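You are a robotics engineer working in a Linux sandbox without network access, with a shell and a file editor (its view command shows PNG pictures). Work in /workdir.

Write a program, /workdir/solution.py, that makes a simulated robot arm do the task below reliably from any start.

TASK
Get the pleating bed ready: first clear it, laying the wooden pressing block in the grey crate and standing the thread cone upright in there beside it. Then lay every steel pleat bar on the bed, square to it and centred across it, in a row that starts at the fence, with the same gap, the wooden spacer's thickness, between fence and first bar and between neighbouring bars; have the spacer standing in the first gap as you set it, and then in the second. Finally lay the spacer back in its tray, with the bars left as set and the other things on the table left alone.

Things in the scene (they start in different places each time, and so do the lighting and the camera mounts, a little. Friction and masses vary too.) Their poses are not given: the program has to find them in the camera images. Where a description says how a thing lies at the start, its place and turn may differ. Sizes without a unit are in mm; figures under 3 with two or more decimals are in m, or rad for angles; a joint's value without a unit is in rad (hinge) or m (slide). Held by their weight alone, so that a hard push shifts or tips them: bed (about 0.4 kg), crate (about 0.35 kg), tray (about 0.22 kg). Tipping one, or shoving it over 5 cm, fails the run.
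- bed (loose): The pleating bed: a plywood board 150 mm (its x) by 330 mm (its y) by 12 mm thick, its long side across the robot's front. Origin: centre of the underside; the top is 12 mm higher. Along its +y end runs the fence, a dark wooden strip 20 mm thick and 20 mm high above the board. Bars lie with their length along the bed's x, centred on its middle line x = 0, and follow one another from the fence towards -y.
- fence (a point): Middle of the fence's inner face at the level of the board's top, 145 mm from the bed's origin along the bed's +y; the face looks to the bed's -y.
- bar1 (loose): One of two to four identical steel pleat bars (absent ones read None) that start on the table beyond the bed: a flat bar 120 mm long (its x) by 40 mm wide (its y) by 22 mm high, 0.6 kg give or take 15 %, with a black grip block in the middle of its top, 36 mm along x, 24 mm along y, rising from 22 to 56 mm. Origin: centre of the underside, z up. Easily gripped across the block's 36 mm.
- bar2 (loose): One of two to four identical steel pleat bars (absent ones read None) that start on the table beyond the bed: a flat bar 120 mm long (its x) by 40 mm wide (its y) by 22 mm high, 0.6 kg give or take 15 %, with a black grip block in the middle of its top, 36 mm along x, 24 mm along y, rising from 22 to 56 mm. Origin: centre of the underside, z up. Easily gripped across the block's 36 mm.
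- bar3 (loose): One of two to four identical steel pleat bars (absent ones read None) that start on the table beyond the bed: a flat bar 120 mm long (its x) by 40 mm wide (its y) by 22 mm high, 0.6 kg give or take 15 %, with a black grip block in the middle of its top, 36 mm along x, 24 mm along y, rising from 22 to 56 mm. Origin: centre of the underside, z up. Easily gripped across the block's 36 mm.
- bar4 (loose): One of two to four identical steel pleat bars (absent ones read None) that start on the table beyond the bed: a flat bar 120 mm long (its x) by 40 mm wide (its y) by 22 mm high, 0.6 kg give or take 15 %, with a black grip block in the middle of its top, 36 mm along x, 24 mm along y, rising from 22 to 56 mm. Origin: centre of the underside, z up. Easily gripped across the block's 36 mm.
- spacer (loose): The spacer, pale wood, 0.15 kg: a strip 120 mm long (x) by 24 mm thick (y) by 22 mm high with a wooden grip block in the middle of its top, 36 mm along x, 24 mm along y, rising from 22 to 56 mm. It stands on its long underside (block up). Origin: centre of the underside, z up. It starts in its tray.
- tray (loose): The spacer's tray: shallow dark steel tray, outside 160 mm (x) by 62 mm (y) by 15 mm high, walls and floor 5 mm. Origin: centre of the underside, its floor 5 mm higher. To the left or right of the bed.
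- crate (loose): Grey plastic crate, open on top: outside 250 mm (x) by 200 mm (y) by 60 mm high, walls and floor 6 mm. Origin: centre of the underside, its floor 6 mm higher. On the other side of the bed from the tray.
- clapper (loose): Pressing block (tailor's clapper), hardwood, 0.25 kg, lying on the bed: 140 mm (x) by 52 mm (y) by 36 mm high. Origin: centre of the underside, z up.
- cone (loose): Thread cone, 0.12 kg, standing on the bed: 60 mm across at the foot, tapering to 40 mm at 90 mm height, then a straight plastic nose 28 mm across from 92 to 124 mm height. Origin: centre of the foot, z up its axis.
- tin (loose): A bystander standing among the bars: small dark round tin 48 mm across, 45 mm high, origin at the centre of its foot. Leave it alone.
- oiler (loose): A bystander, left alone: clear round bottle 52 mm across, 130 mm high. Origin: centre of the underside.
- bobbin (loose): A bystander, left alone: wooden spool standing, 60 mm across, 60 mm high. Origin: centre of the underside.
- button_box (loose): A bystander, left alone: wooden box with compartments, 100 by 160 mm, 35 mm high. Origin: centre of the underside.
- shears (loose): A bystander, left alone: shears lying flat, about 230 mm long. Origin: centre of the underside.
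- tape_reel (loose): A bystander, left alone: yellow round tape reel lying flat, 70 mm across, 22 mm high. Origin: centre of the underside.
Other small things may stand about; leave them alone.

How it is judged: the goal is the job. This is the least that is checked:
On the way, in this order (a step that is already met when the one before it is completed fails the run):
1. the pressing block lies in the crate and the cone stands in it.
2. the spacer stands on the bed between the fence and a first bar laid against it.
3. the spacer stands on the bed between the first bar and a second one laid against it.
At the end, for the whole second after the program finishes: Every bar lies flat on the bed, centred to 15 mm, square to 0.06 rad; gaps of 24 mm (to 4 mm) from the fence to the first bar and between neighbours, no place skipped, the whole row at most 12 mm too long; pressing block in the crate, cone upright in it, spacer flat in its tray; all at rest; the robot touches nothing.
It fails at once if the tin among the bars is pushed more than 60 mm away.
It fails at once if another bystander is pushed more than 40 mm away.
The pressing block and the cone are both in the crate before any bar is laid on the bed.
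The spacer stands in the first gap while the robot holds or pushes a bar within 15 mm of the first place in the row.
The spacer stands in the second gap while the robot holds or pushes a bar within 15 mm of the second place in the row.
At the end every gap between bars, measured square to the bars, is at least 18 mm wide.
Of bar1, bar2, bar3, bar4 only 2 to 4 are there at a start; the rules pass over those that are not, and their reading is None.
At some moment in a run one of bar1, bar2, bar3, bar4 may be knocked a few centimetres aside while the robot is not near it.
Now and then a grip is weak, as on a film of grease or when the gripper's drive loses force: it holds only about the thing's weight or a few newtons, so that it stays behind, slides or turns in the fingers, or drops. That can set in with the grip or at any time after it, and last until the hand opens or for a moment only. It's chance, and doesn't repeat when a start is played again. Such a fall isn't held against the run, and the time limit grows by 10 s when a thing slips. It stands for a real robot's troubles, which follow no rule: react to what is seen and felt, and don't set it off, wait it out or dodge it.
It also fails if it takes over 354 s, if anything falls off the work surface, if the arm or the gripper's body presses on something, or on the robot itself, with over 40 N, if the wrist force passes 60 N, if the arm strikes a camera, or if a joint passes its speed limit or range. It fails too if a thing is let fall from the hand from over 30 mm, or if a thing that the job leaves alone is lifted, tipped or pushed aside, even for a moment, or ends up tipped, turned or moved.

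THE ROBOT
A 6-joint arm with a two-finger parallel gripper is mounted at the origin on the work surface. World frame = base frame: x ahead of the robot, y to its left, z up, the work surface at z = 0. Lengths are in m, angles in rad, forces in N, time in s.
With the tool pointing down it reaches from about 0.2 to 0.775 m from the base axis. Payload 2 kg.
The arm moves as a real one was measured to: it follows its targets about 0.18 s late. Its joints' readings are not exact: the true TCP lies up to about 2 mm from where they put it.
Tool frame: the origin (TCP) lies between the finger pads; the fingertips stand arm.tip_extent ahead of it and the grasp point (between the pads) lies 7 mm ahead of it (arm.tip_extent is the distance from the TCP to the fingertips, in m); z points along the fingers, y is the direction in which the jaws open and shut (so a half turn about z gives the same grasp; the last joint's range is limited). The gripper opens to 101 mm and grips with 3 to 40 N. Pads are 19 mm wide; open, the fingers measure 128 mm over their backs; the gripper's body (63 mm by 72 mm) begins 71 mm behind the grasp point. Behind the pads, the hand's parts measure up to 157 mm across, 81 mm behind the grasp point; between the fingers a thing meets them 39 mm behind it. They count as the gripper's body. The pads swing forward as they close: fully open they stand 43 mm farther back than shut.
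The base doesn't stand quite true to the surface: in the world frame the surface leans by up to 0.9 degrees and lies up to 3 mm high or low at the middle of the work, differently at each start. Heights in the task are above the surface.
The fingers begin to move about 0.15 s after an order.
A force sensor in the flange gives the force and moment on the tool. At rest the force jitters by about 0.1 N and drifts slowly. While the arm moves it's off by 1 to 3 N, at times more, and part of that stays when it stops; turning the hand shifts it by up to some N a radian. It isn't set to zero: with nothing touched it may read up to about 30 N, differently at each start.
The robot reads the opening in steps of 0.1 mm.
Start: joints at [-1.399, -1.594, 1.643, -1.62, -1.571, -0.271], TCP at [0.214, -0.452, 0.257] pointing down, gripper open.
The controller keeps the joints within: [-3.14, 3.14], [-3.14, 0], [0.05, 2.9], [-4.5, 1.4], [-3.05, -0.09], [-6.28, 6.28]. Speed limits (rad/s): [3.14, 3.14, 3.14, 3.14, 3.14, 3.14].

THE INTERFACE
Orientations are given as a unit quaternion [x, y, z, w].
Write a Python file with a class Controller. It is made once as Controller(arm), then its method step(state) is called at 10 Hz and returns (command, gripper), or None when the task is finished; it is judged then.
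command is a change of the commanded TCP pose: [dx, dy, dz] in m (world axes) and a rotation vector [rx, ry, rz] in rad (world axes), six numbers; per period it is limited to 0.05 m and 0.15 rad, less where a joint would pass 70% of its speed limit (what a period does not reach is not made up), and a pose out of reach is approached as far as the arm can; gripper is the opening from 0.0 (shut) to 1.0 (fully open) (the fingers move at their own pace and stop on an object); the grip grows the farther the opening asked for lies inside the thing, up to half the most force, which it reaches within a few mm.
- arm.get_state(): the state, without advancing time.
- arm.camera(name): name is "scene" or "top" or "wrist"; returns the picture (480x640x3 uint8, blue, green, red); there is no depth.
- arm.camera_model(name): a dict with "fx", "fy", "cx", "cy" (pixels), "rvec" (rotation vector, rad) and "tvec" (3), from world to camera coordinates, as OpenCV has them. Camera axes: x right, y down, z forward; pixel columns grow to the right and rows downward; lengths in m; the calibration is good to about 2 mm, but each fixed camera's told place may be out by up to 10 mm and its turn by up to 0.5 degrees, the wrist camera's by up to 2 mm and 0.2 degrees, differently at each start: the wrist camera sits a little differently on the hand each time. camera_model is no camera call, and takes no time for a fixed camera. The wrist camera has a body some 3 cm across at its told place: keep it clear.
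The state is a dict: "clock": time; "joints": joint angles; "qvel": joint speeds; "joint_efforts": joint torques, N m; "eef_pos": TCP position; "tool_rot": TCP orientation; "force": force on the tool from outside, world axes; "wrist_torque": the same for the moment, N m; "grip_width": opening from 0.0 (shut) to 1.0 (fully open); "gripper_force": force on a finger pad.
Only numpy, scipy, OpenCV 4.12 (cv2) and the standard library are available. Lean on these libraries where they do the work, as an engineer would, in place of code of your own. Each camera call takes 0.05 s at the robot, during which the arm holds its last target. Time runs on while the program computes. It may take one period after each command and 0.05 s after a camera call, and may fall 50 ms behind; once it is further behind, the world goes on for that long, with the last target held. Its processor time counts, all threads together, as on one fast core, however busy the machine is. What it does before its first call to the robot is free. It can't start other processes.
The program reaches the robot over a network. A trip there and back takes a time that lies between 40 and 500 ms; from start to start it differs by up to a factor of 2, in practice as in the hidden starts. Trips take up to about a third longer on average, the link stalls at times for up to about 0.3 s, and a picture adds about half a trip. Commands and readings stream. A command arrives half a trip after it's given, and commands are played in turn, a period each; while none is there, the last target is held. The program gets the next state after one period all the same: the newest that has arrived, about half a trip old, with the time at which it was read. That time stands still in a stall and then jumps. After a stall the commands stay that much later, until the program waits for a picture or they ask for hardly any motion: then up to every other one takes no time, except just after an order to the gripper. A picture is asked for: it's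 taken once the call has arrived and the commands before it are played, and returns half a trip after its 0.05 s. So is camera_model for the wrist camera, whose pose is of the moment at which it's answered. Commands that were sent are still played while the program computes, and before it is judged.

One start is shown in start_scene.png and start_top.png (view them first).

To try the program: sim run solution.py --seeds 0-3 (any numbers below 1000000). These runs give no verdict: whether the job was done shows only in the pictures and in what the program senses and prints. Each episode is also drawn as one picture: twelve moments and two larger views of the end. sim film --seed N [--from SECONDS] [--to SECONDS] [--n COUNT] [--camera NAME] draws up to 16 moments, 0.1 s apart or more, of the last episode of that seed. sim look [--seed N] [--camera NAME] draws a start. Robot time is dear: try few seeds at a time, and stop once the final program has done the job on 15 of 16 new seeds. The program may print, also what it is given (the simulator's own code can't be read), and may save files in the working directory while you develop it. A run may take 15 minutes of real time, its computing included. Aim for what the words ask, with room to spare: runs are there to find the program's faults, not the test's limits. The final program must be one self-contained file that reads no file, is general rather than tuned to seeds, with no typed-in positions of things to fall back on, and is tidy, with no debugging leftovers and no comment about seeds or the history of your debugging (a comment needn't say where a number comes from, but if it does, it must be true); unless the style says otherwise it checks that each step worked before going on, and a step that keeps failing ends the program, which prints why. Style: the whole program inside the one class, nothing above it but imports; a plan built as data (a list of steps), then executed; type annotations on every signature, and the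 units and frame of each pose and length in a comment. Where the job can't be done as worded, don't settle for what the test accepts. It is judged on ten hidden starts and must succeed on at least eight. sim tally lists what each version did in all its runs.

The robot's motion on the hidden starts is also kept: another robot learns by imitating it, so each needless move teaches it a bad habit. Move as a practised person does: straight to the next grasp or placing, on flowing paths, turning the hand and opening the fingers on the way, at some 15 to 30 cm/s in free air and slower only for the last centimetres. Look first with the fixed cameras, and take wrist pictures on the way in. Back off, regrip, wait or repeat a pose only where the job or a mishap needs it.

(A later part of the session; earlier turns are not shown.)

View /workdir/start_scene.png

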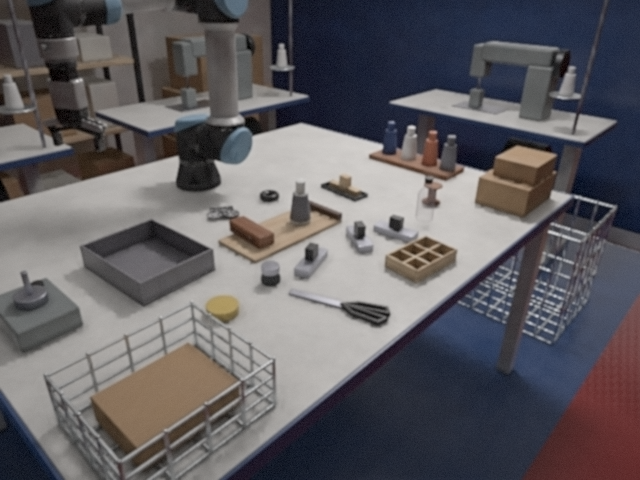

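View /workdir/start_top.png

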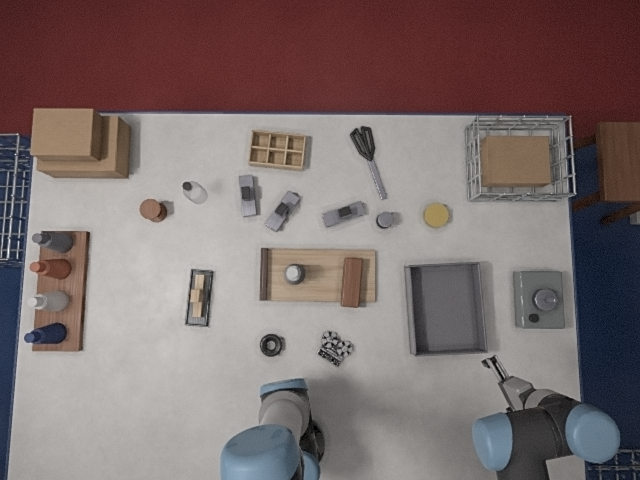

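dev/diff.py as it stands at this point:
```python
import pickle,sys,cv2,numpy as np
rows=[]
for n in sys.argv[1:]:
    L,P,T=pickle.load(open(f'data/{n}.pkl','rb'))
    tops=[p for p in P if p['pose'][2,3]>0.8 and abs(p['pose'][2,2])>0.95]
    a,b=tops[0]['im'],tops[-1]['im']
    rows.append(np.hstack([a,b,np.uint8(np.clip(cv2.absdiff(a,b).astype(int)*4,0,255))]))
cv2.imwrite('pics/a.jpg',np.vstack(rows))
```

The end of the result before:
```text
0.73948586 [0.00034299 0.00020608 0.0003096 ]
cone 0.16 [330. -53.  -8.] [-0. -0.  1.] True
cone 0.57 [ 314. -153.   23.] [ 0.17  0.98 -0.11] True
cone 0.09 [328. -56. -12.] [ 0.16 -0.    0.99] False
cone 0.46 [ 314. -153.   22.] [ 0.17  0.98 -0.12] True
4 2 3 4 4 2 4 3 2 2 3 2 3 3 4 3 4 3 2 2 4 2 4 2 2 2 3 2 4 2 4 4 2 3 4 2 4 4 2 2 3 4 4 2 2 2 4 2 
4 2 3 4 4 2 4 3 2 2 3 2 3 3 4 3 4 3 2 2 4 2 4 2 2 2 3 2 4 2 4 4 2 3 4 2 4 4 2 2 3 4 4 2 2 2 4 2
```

```bash
cd /workdir && sim run solution.py --seeds 104-107 | sed 's/(forces smoothed.*limit)//' | tee data/v2.txt; sim tally | tail -1
cat > dev/ends.py <<'E'
import sys,glob,cv2,os,numpy as np
ims=[]
for n in sys.argv[1:]:
    f=max(glob.glob(f'pics/film_*_{n}.png'),key=os.path.getmtime); im=cv2.imread(f)[675:]; cv2.putText(im,n,(480,40),0,1.2,(0,0,255),2)
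    ims.append(np.hstack([im[:,:600],cv2.resize(im[90:390,600:],None,fx=1.5,fy=1.5,interpolation=cv2.INTER_CUBIC)]))
cv2.imwrite('pics/a.jpg',np.vstack(ims))
E
python3 dev/ends.py 104 105 106 107
```

View /workdir/pics/a.jpg

```text
seed 104: ran (91.85 s, 4.95 s of it while the program computed)
  peaks : {'wrist_N': 17.48, 'joint_speed': 0.42}
  printed:
    53.2 s, bar 2 onto the bed: the place is not as it was left.
    Done: the bed is ready, with gaps of [22.1, 23.5] mm.
seed 105: ran (79.98 s, 3.79 s of it while the program computed)
  peaks : {'wrist_N': 20.86, 'joint_speed': 0.24}
  printed:
    7.6 s, cone into the crate: the cone slipped out of the fingers.
    Done: the bed is ready, with gaps of [24.4, 24.4, 24.2] mm.
seed 106: ran (85.23 s, 4.16 s of it while the program computed)
  peaks : {'wrist_N': 14.68, 'joint_speed': 0.38}
  printed:
    Done: the bed is ready, with gaps of [24.7, 23.9, 23.9, 23.8] mm.
seed 107: ran (73.76 s, 3.61 s of it while the program computed)
  peaks : {'wrist_N': 15.73, 'joint_speed': 0.5}
  printed:
    Done: the bed is ready, with gaps of [24.5, 23.0] mm.
seed 104 drawn, picture: /workdir/pics/film_96_104.png
seed 105 drawn, picture: /workdir/pics/film_96_105.png
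seed 106 drawn, picture: /workdir/pics/film_96_106.png
seed 107 drawn, picture: /workdir/pics/film_96_107.png
4 run
version 18, solution.py as it stands: 4 runs, on seeds 104-107; peak wrist force 21 N, highest fall 0 mm, largest shift of a thing to be left alone 14 mm
```

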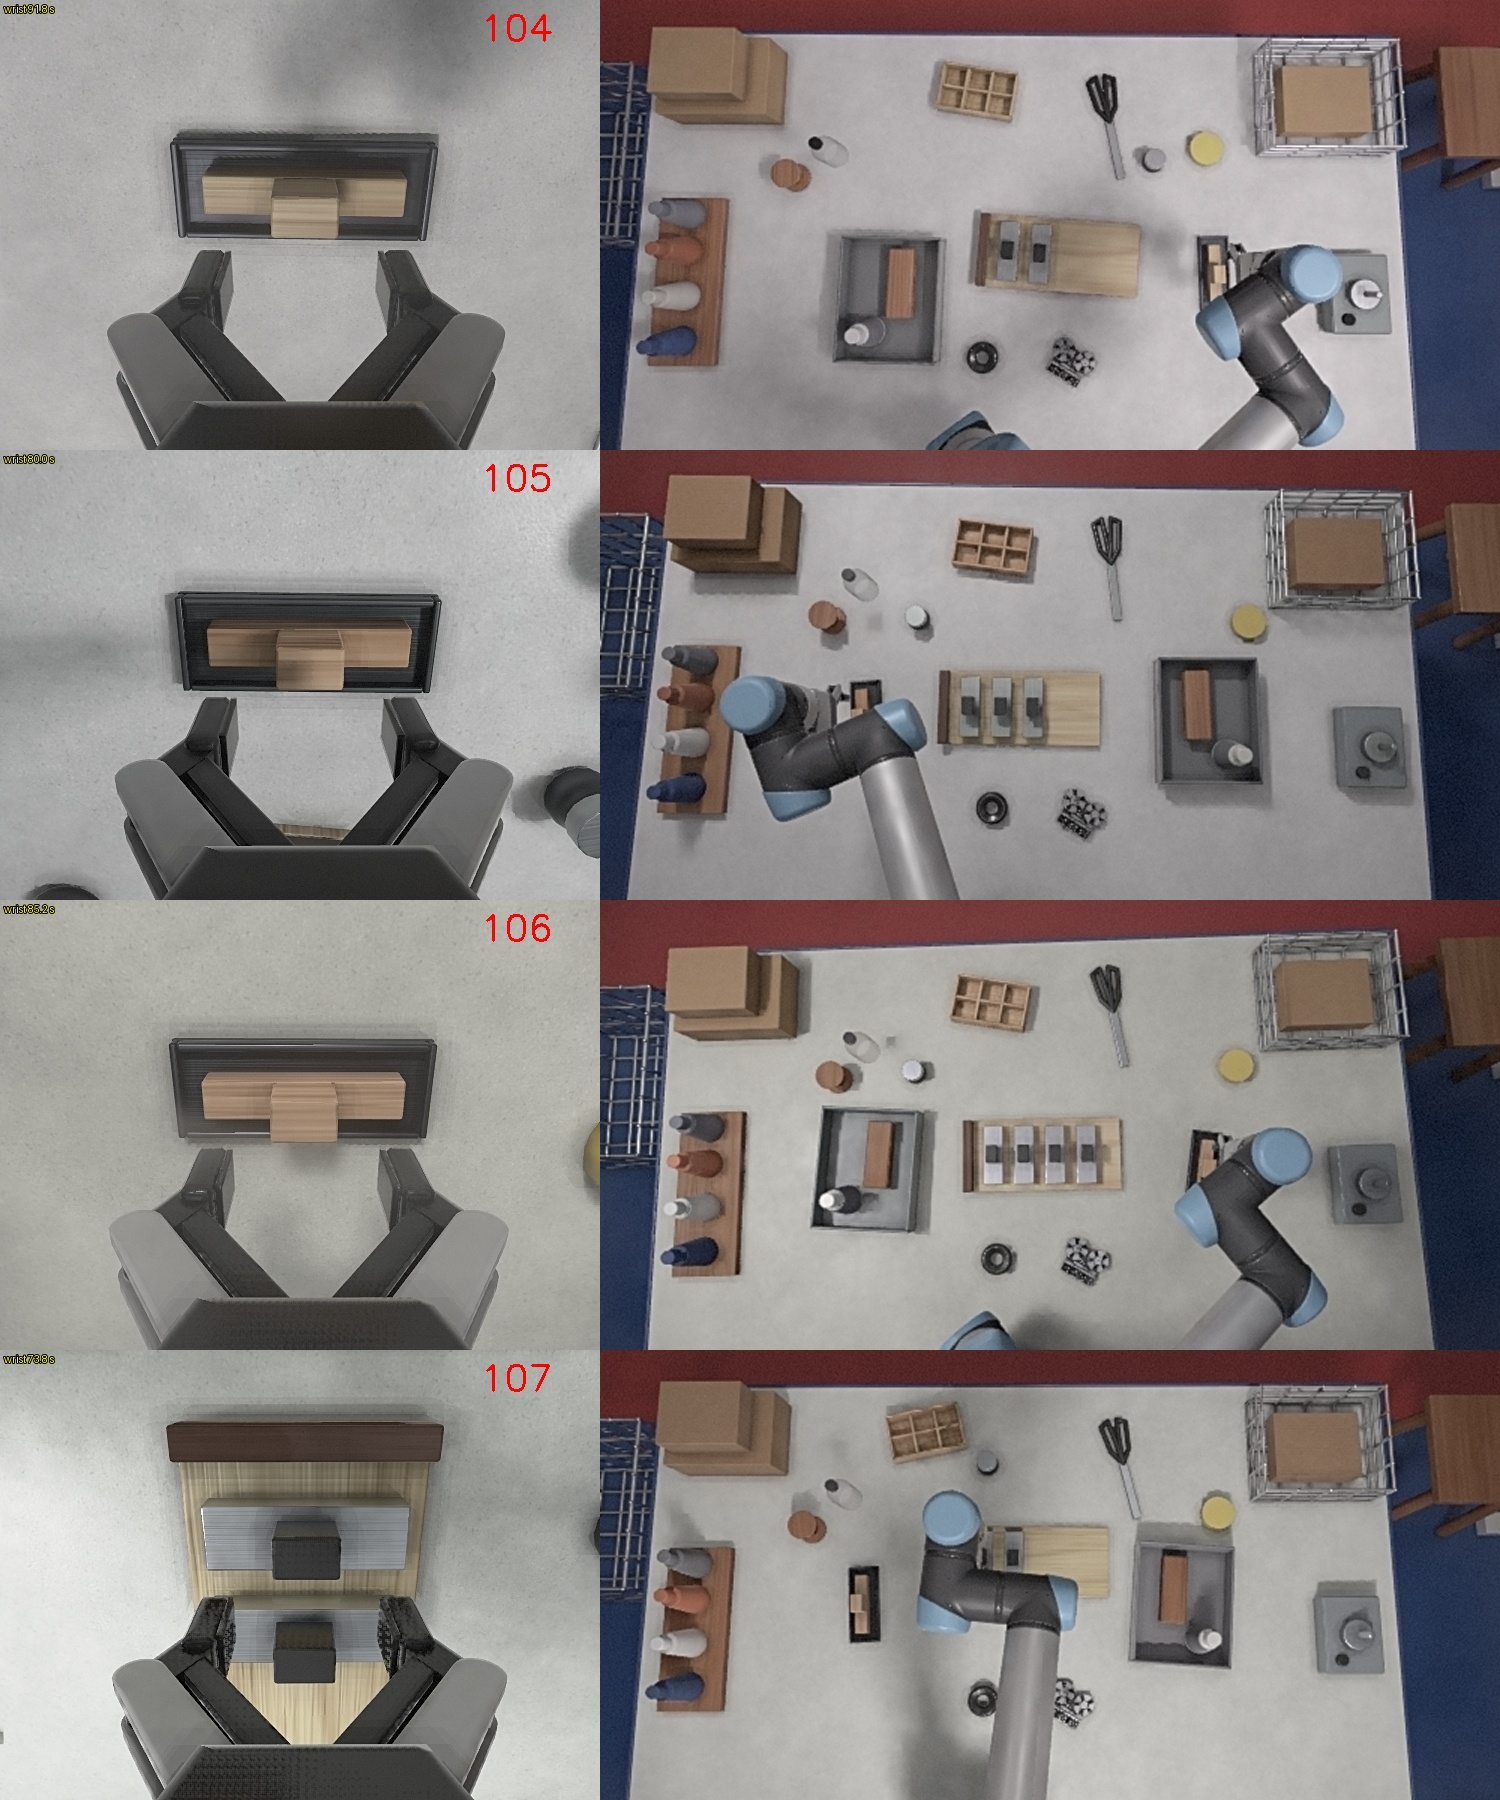

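```bash
cd /workdir && cat > dev/fd.py <<'E'
import sys,subprocess,cv2,numpy as np,re
def grab(n,t,cam='top'):
    o=subprocess.run(f'sim film --seed {n} --from {t} --to {t} --n 1 --camera {cam}',shell=True,capture_output=True,text=True); m=re.search(r'/workdir\S+',o.stdout)
    if not m: print(o.stdout,o.stderr)
    return cv2.imread(m[0])
rows=[]
for a in sys.argv[1:]:
    n,ts=a.split(':'); ims=[grab(n,float(t)) for t in ts.split(',')]
    ims.append(np.uint8(np.clip(cv2.absdiff(ims[0],ims[-1]).astype(int)*4,0,255))); h=len(ims[0])
    rows.append(np.hstack(ims)[int(h*.2):int(h*.85)])
w=max(r.shape[1] for r in rows); im=np.vstack([np.pad(r,((0,0),(0,w-r.shape[1]),(0,0))) for r in rows]); print(im.shape)
cv2.imwrite('pics/a.jpg',cv2.resize(im,None,fx=1900/w,fy=1900/w,interpolation=cv2.INTER_CUBIC))
E
python3 dev/fd.py 104:0,49.5,91 105:0,40,79 106:0,40,85 107:0,68.5,73
```

View /workdir/pics/a.jpg

```text
(1168, 4800, 3)
```

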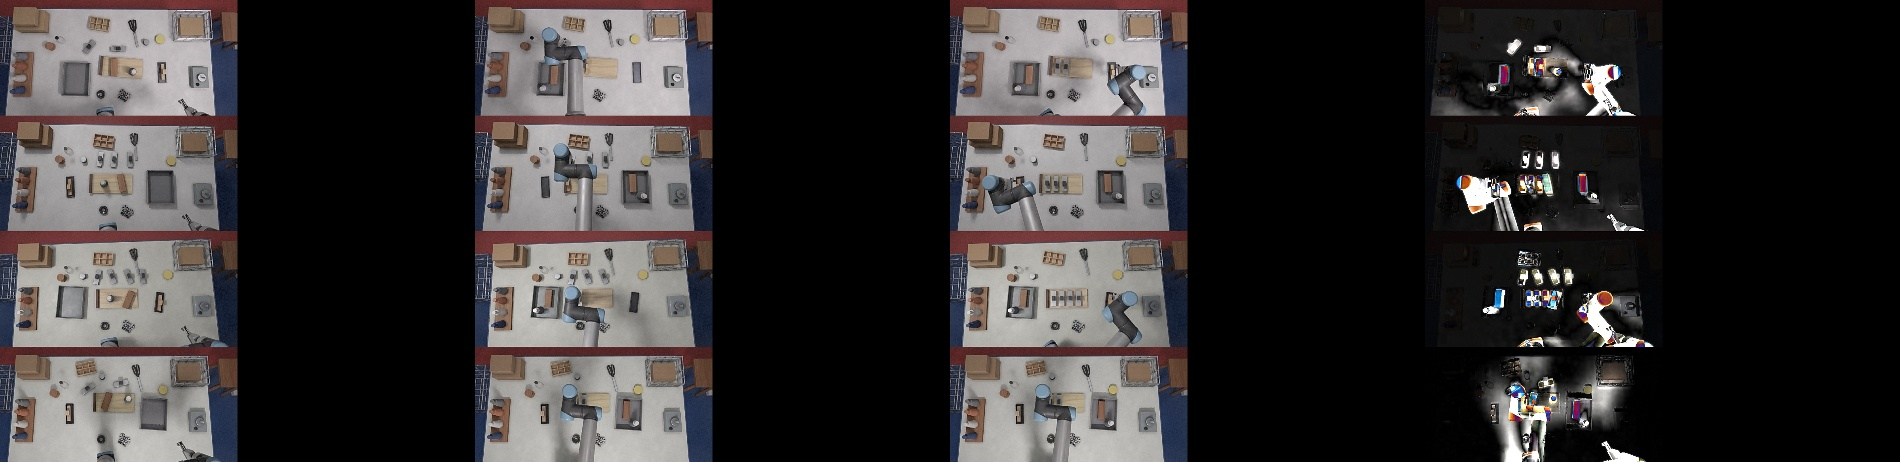

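```bash
cd /workdir && sed -i 's/return cv2.imread(m\[0\])/return cv2.imread(m[0])[:,:600]/' dev/fd.py && python3 dev/fd.py 106:0,15,30 106:30,50,85 107:60,64,66.5 && sim film --seed 104 --from 44 --to 80 --n 12 --camera wrist
```

View /workdir/pics/a.jpg

```text
(876, 2400, 3)
picture: /workdir/pics/part_23_104.png
```

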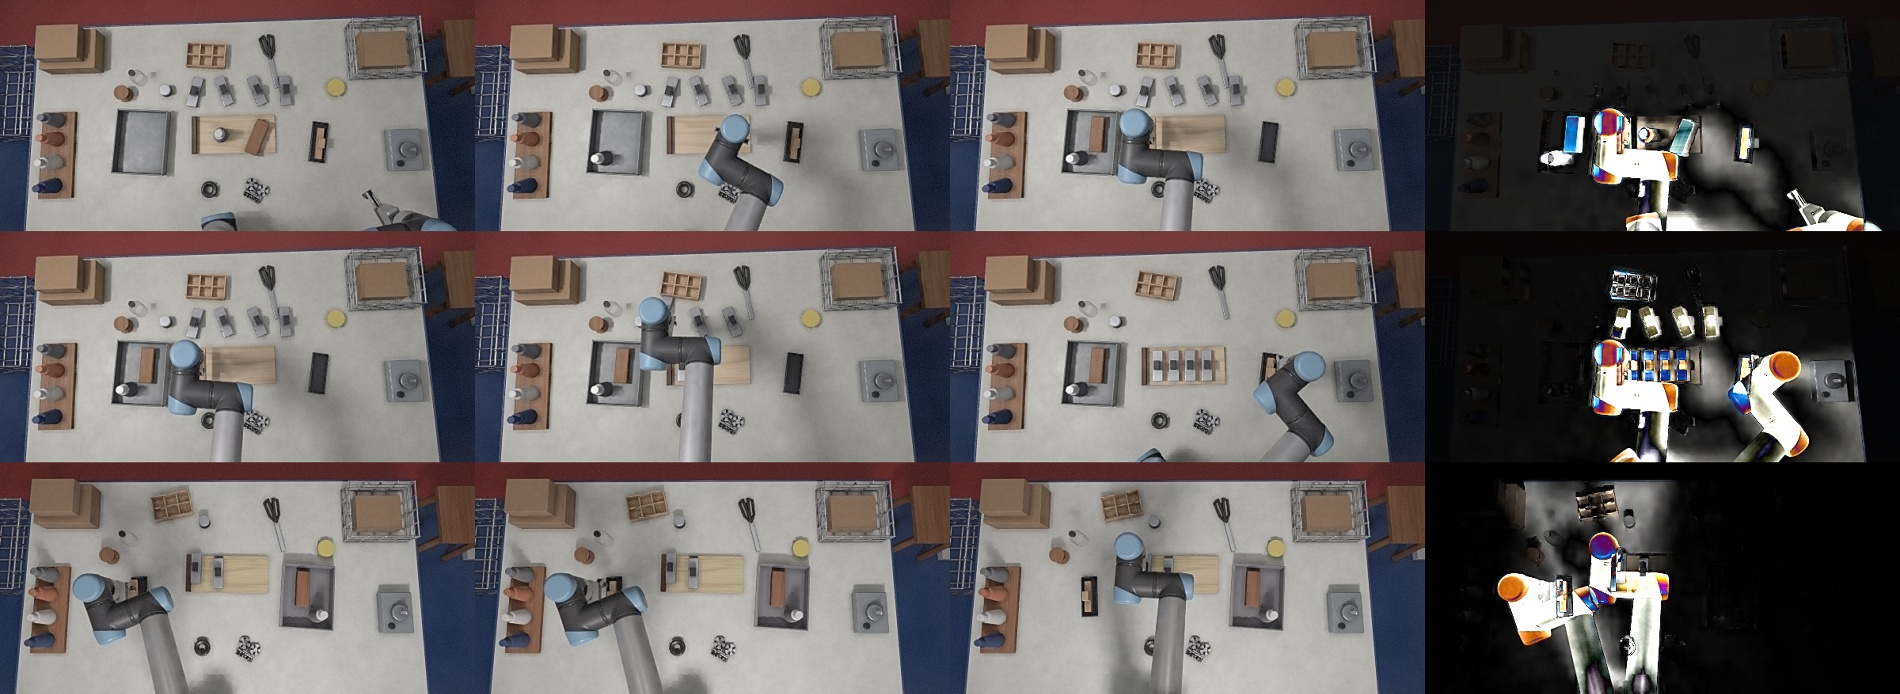

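```bash
cd /workdir && f=$(sim film --seed 106 --from 32 --to 48 --n 9 --camera top | grep -o '/workdir.*'); python3 -c "
import cv2,numpy as np
cv2.imwrite('pics/a.jpg',np.vstack([cv2.imread('$f'),cv2.imread('pics/part_23_104.png')]))"
```

View /workdir/pics/a.jpg

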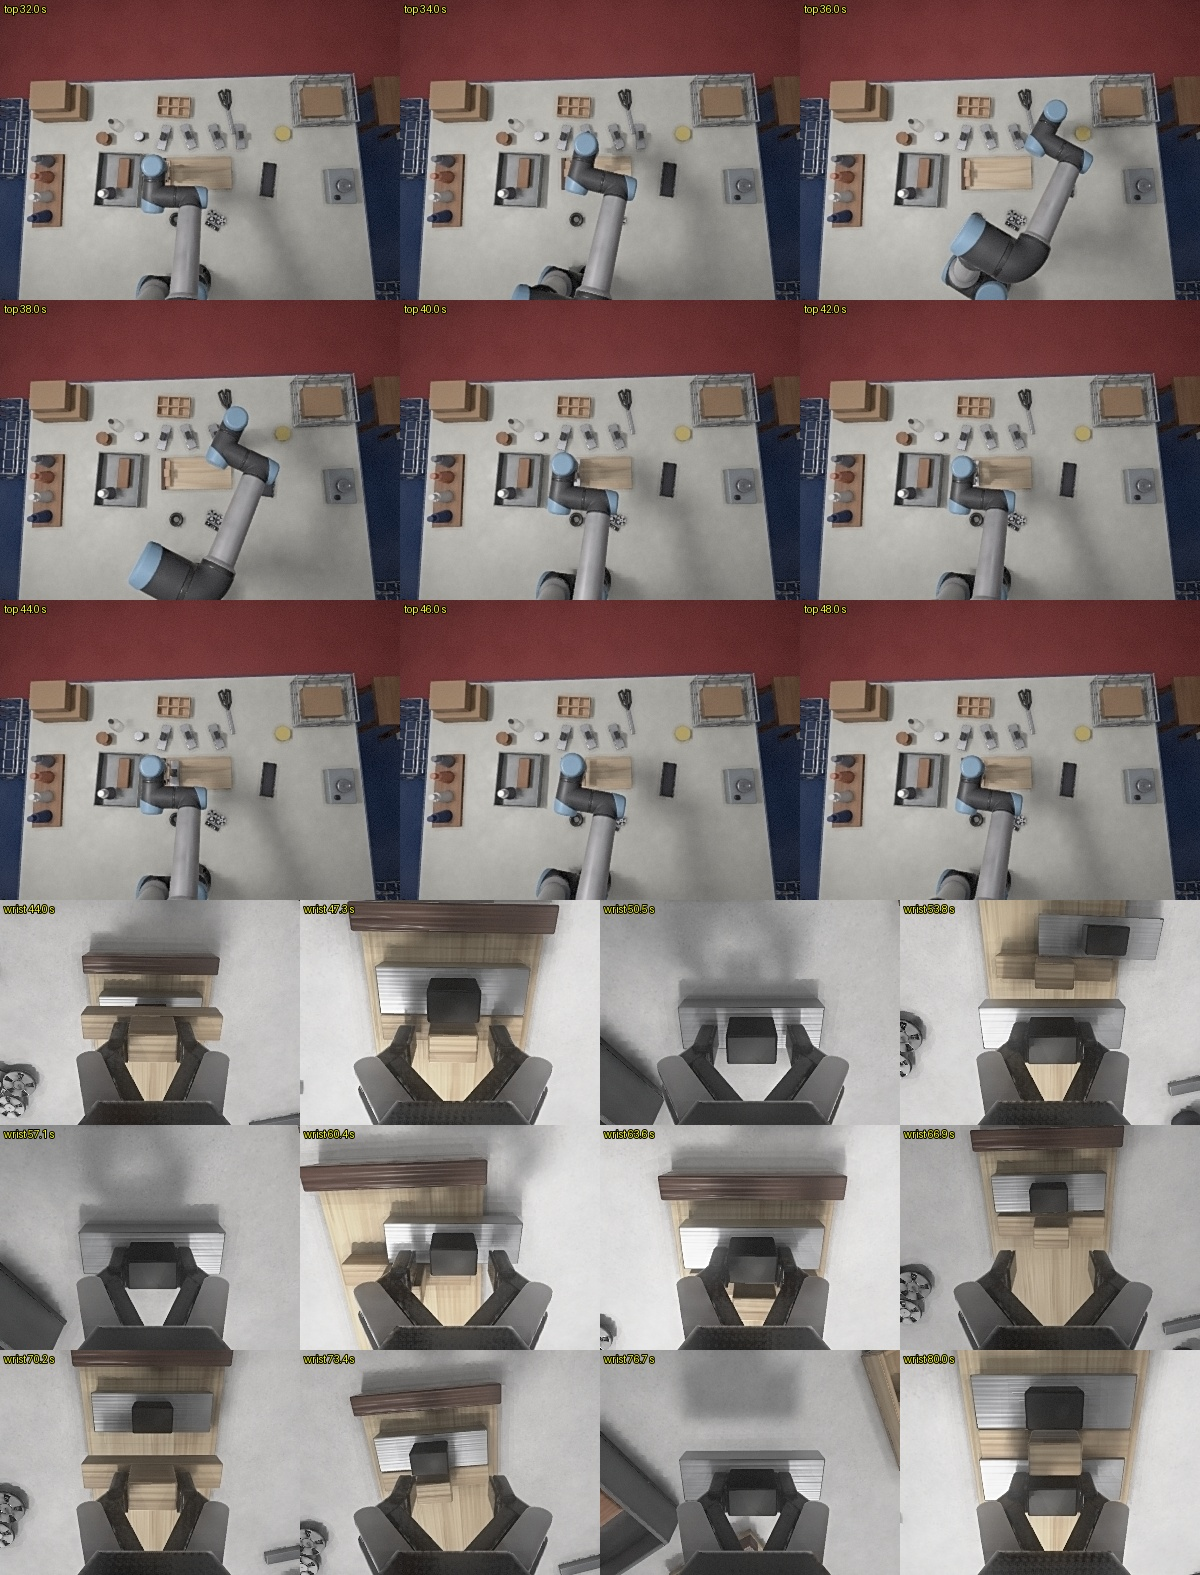

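```bash
cd /workdir && f=$(sim film --seed 106 --from 48.3 --to 49.9 --n 6 --camera scene | grep -o '/workdir.*'); g=$(sim film --seed 106 --from 48.3 --to 49.9 --n 6 --camera top | grep -o '/workdir.*'); python3 -c "
import cv2,numpy as np
cv2.imwrite('pics/a.jpg',cv2.resize(np.vstack([cv2.imread('$f'),cv2.imread('$g')]),None,fx=1.4,fy=1.4))"; sim run solution.py --seeds 108-111 | sed 's/(forces smoothed.*limit)//' | tee -a data/v2.txt; sim tally | tail -1
```

View /workdir/pics/a.jpg

```text
seed 108: ran (85.8 s, 4.41 s of it while the program computed)
  peaks : {'wrist_N': 14.27, 'joint_speed': 0.28}
  printed:
    Done: the bed is ready, with gaps of [23.1, 24.5, 23.3, 23.7] mm.
seed 109: ran (79.33 s, 3.45 s of it while the program computed)
  peaks : {'wrist_N': 15.73, 'joint_speed': 0.4}
  printed:
    Done: the bed is ready, with gaps of [21.9, 24.0, 23.3] mm.
seed 110: ran (87.94 s, 4.42 s of it while the program computed)
  peaks : {'wrist_N': 14.61, 'joint_speed': 0.32}
  printed:
    Done: the bed is ready, with gaps of [22.4, 23.7, 22.4, 23.4] mm.
seed 111: ran (71.66 s, 3.87 s of it while the program computed)
  peaks : {'wrist_N': 19.28, 'joint_speed': 0.49}
  printed:
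    28.6 s, spacer into gap 1: the spacer slipped out of the fingers.
    Done: the bed is ready, with gaps of [24.2, 24.1] mm.
seed 108 drawn, picture: /workdir/pics/film_100_108.png
seed 109 drawn, picture: /workdir/pics/film_100_109.png
seed 110 drawn, picture: /workdir/pics/film_100_110.png
seed 111 drawn, picture: /workdir/pics/film_100_111.png
4 run
version 18, solution.py as it stands: 8 runs, on seeds 104-111; peak wrist force 21 N, highest fall 0 mm, largest shift of a thing to be left alone 54 mm
```

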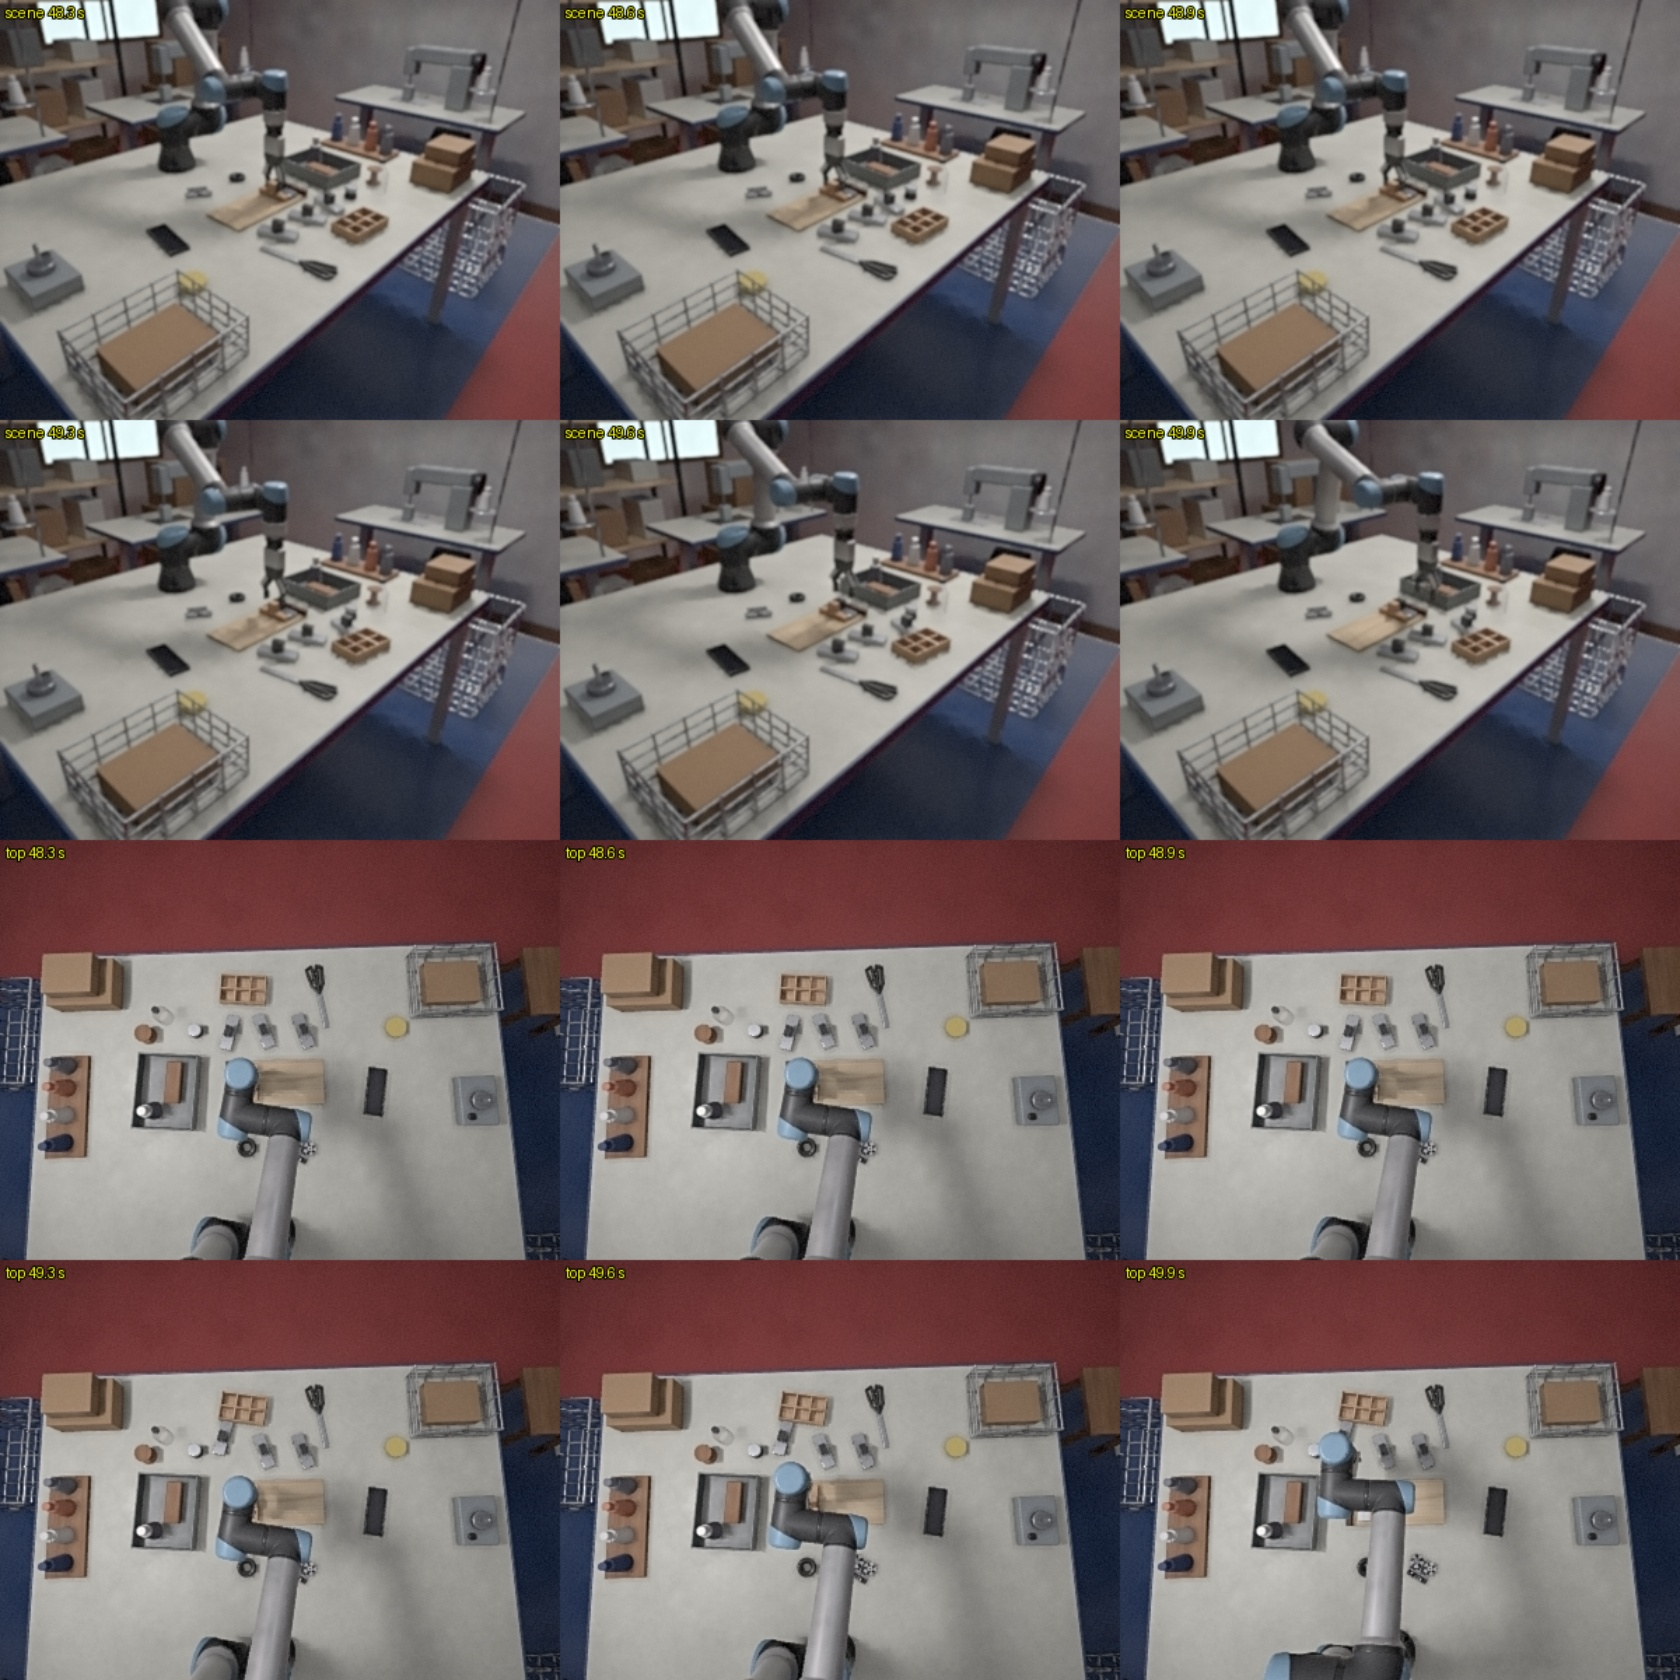

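```bash
cd /workdir && python3 dev/fd.py 108:0,85.7 109:0,79.2 110:0,87.8 111:0,71.5
```

View /workdir/pics/a.jpg

```text
(1168, 1800, 3)
```

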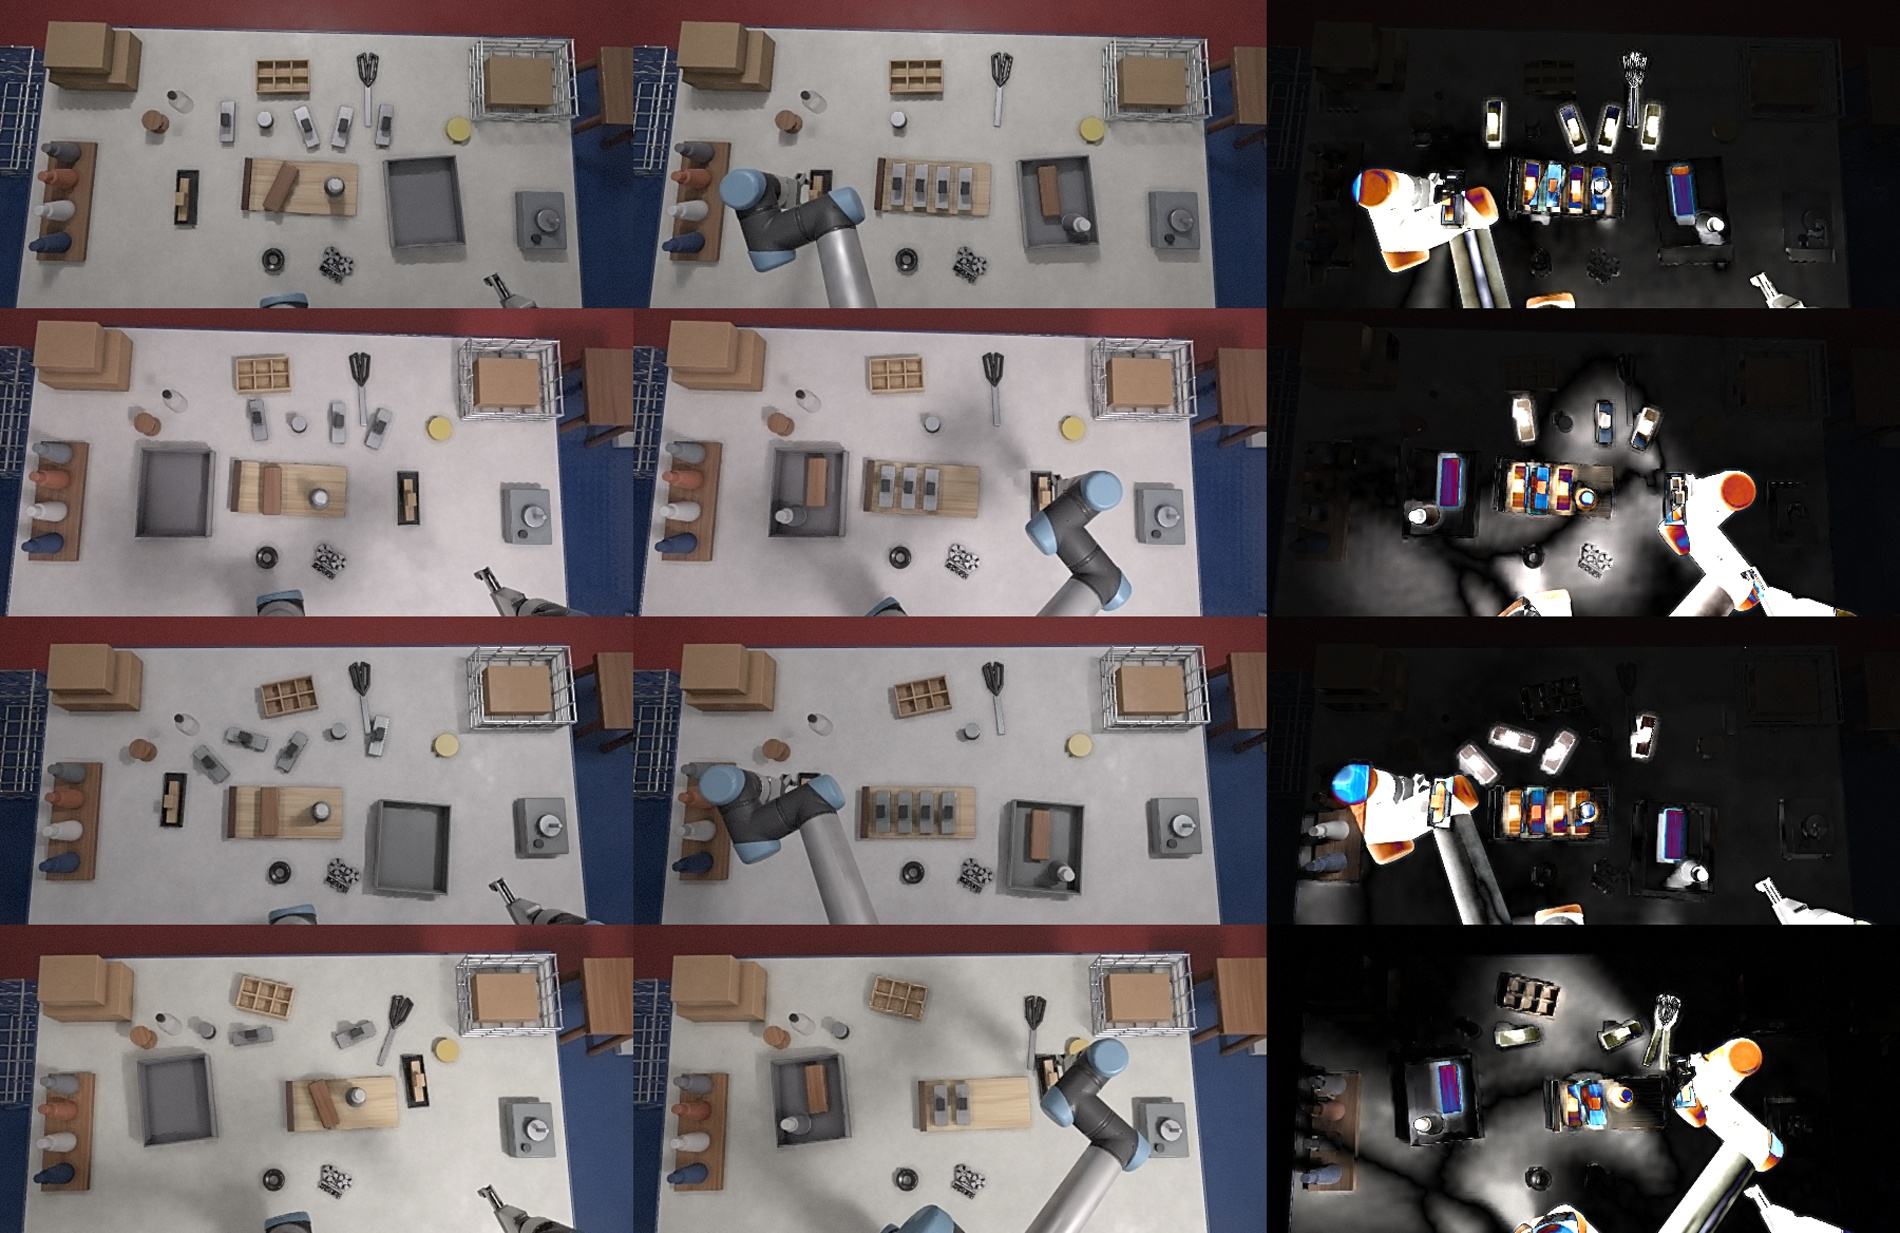

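```bash
cd /workdir && cat > dev/strip.py <<'E'
import sys,subprocess,cv2,numpy as np,re
rows=[]
for a in sys.argv[1:]:
    n,t0,t1=a.split(':')
    o=subprocess.run(f'sim film --seed {n} --from {t0} --to {t1} --n 12 --camera top',shell=True,capture_output=True,text=True); im=cv2.imread(re.search(r'/workdir\S+',o.stdout)[0])
    rows.append(cv2.resize(im,None,fx=1.55,fy=1.55,interpolation=cv2.INTER_CUBIC))
cv2.imwrite('pics/a.jpg',np.vstack(rows))
E
python3 dev/strip.py 111:5:60 108:15:70
```

View /workdir/pics/a.jpg

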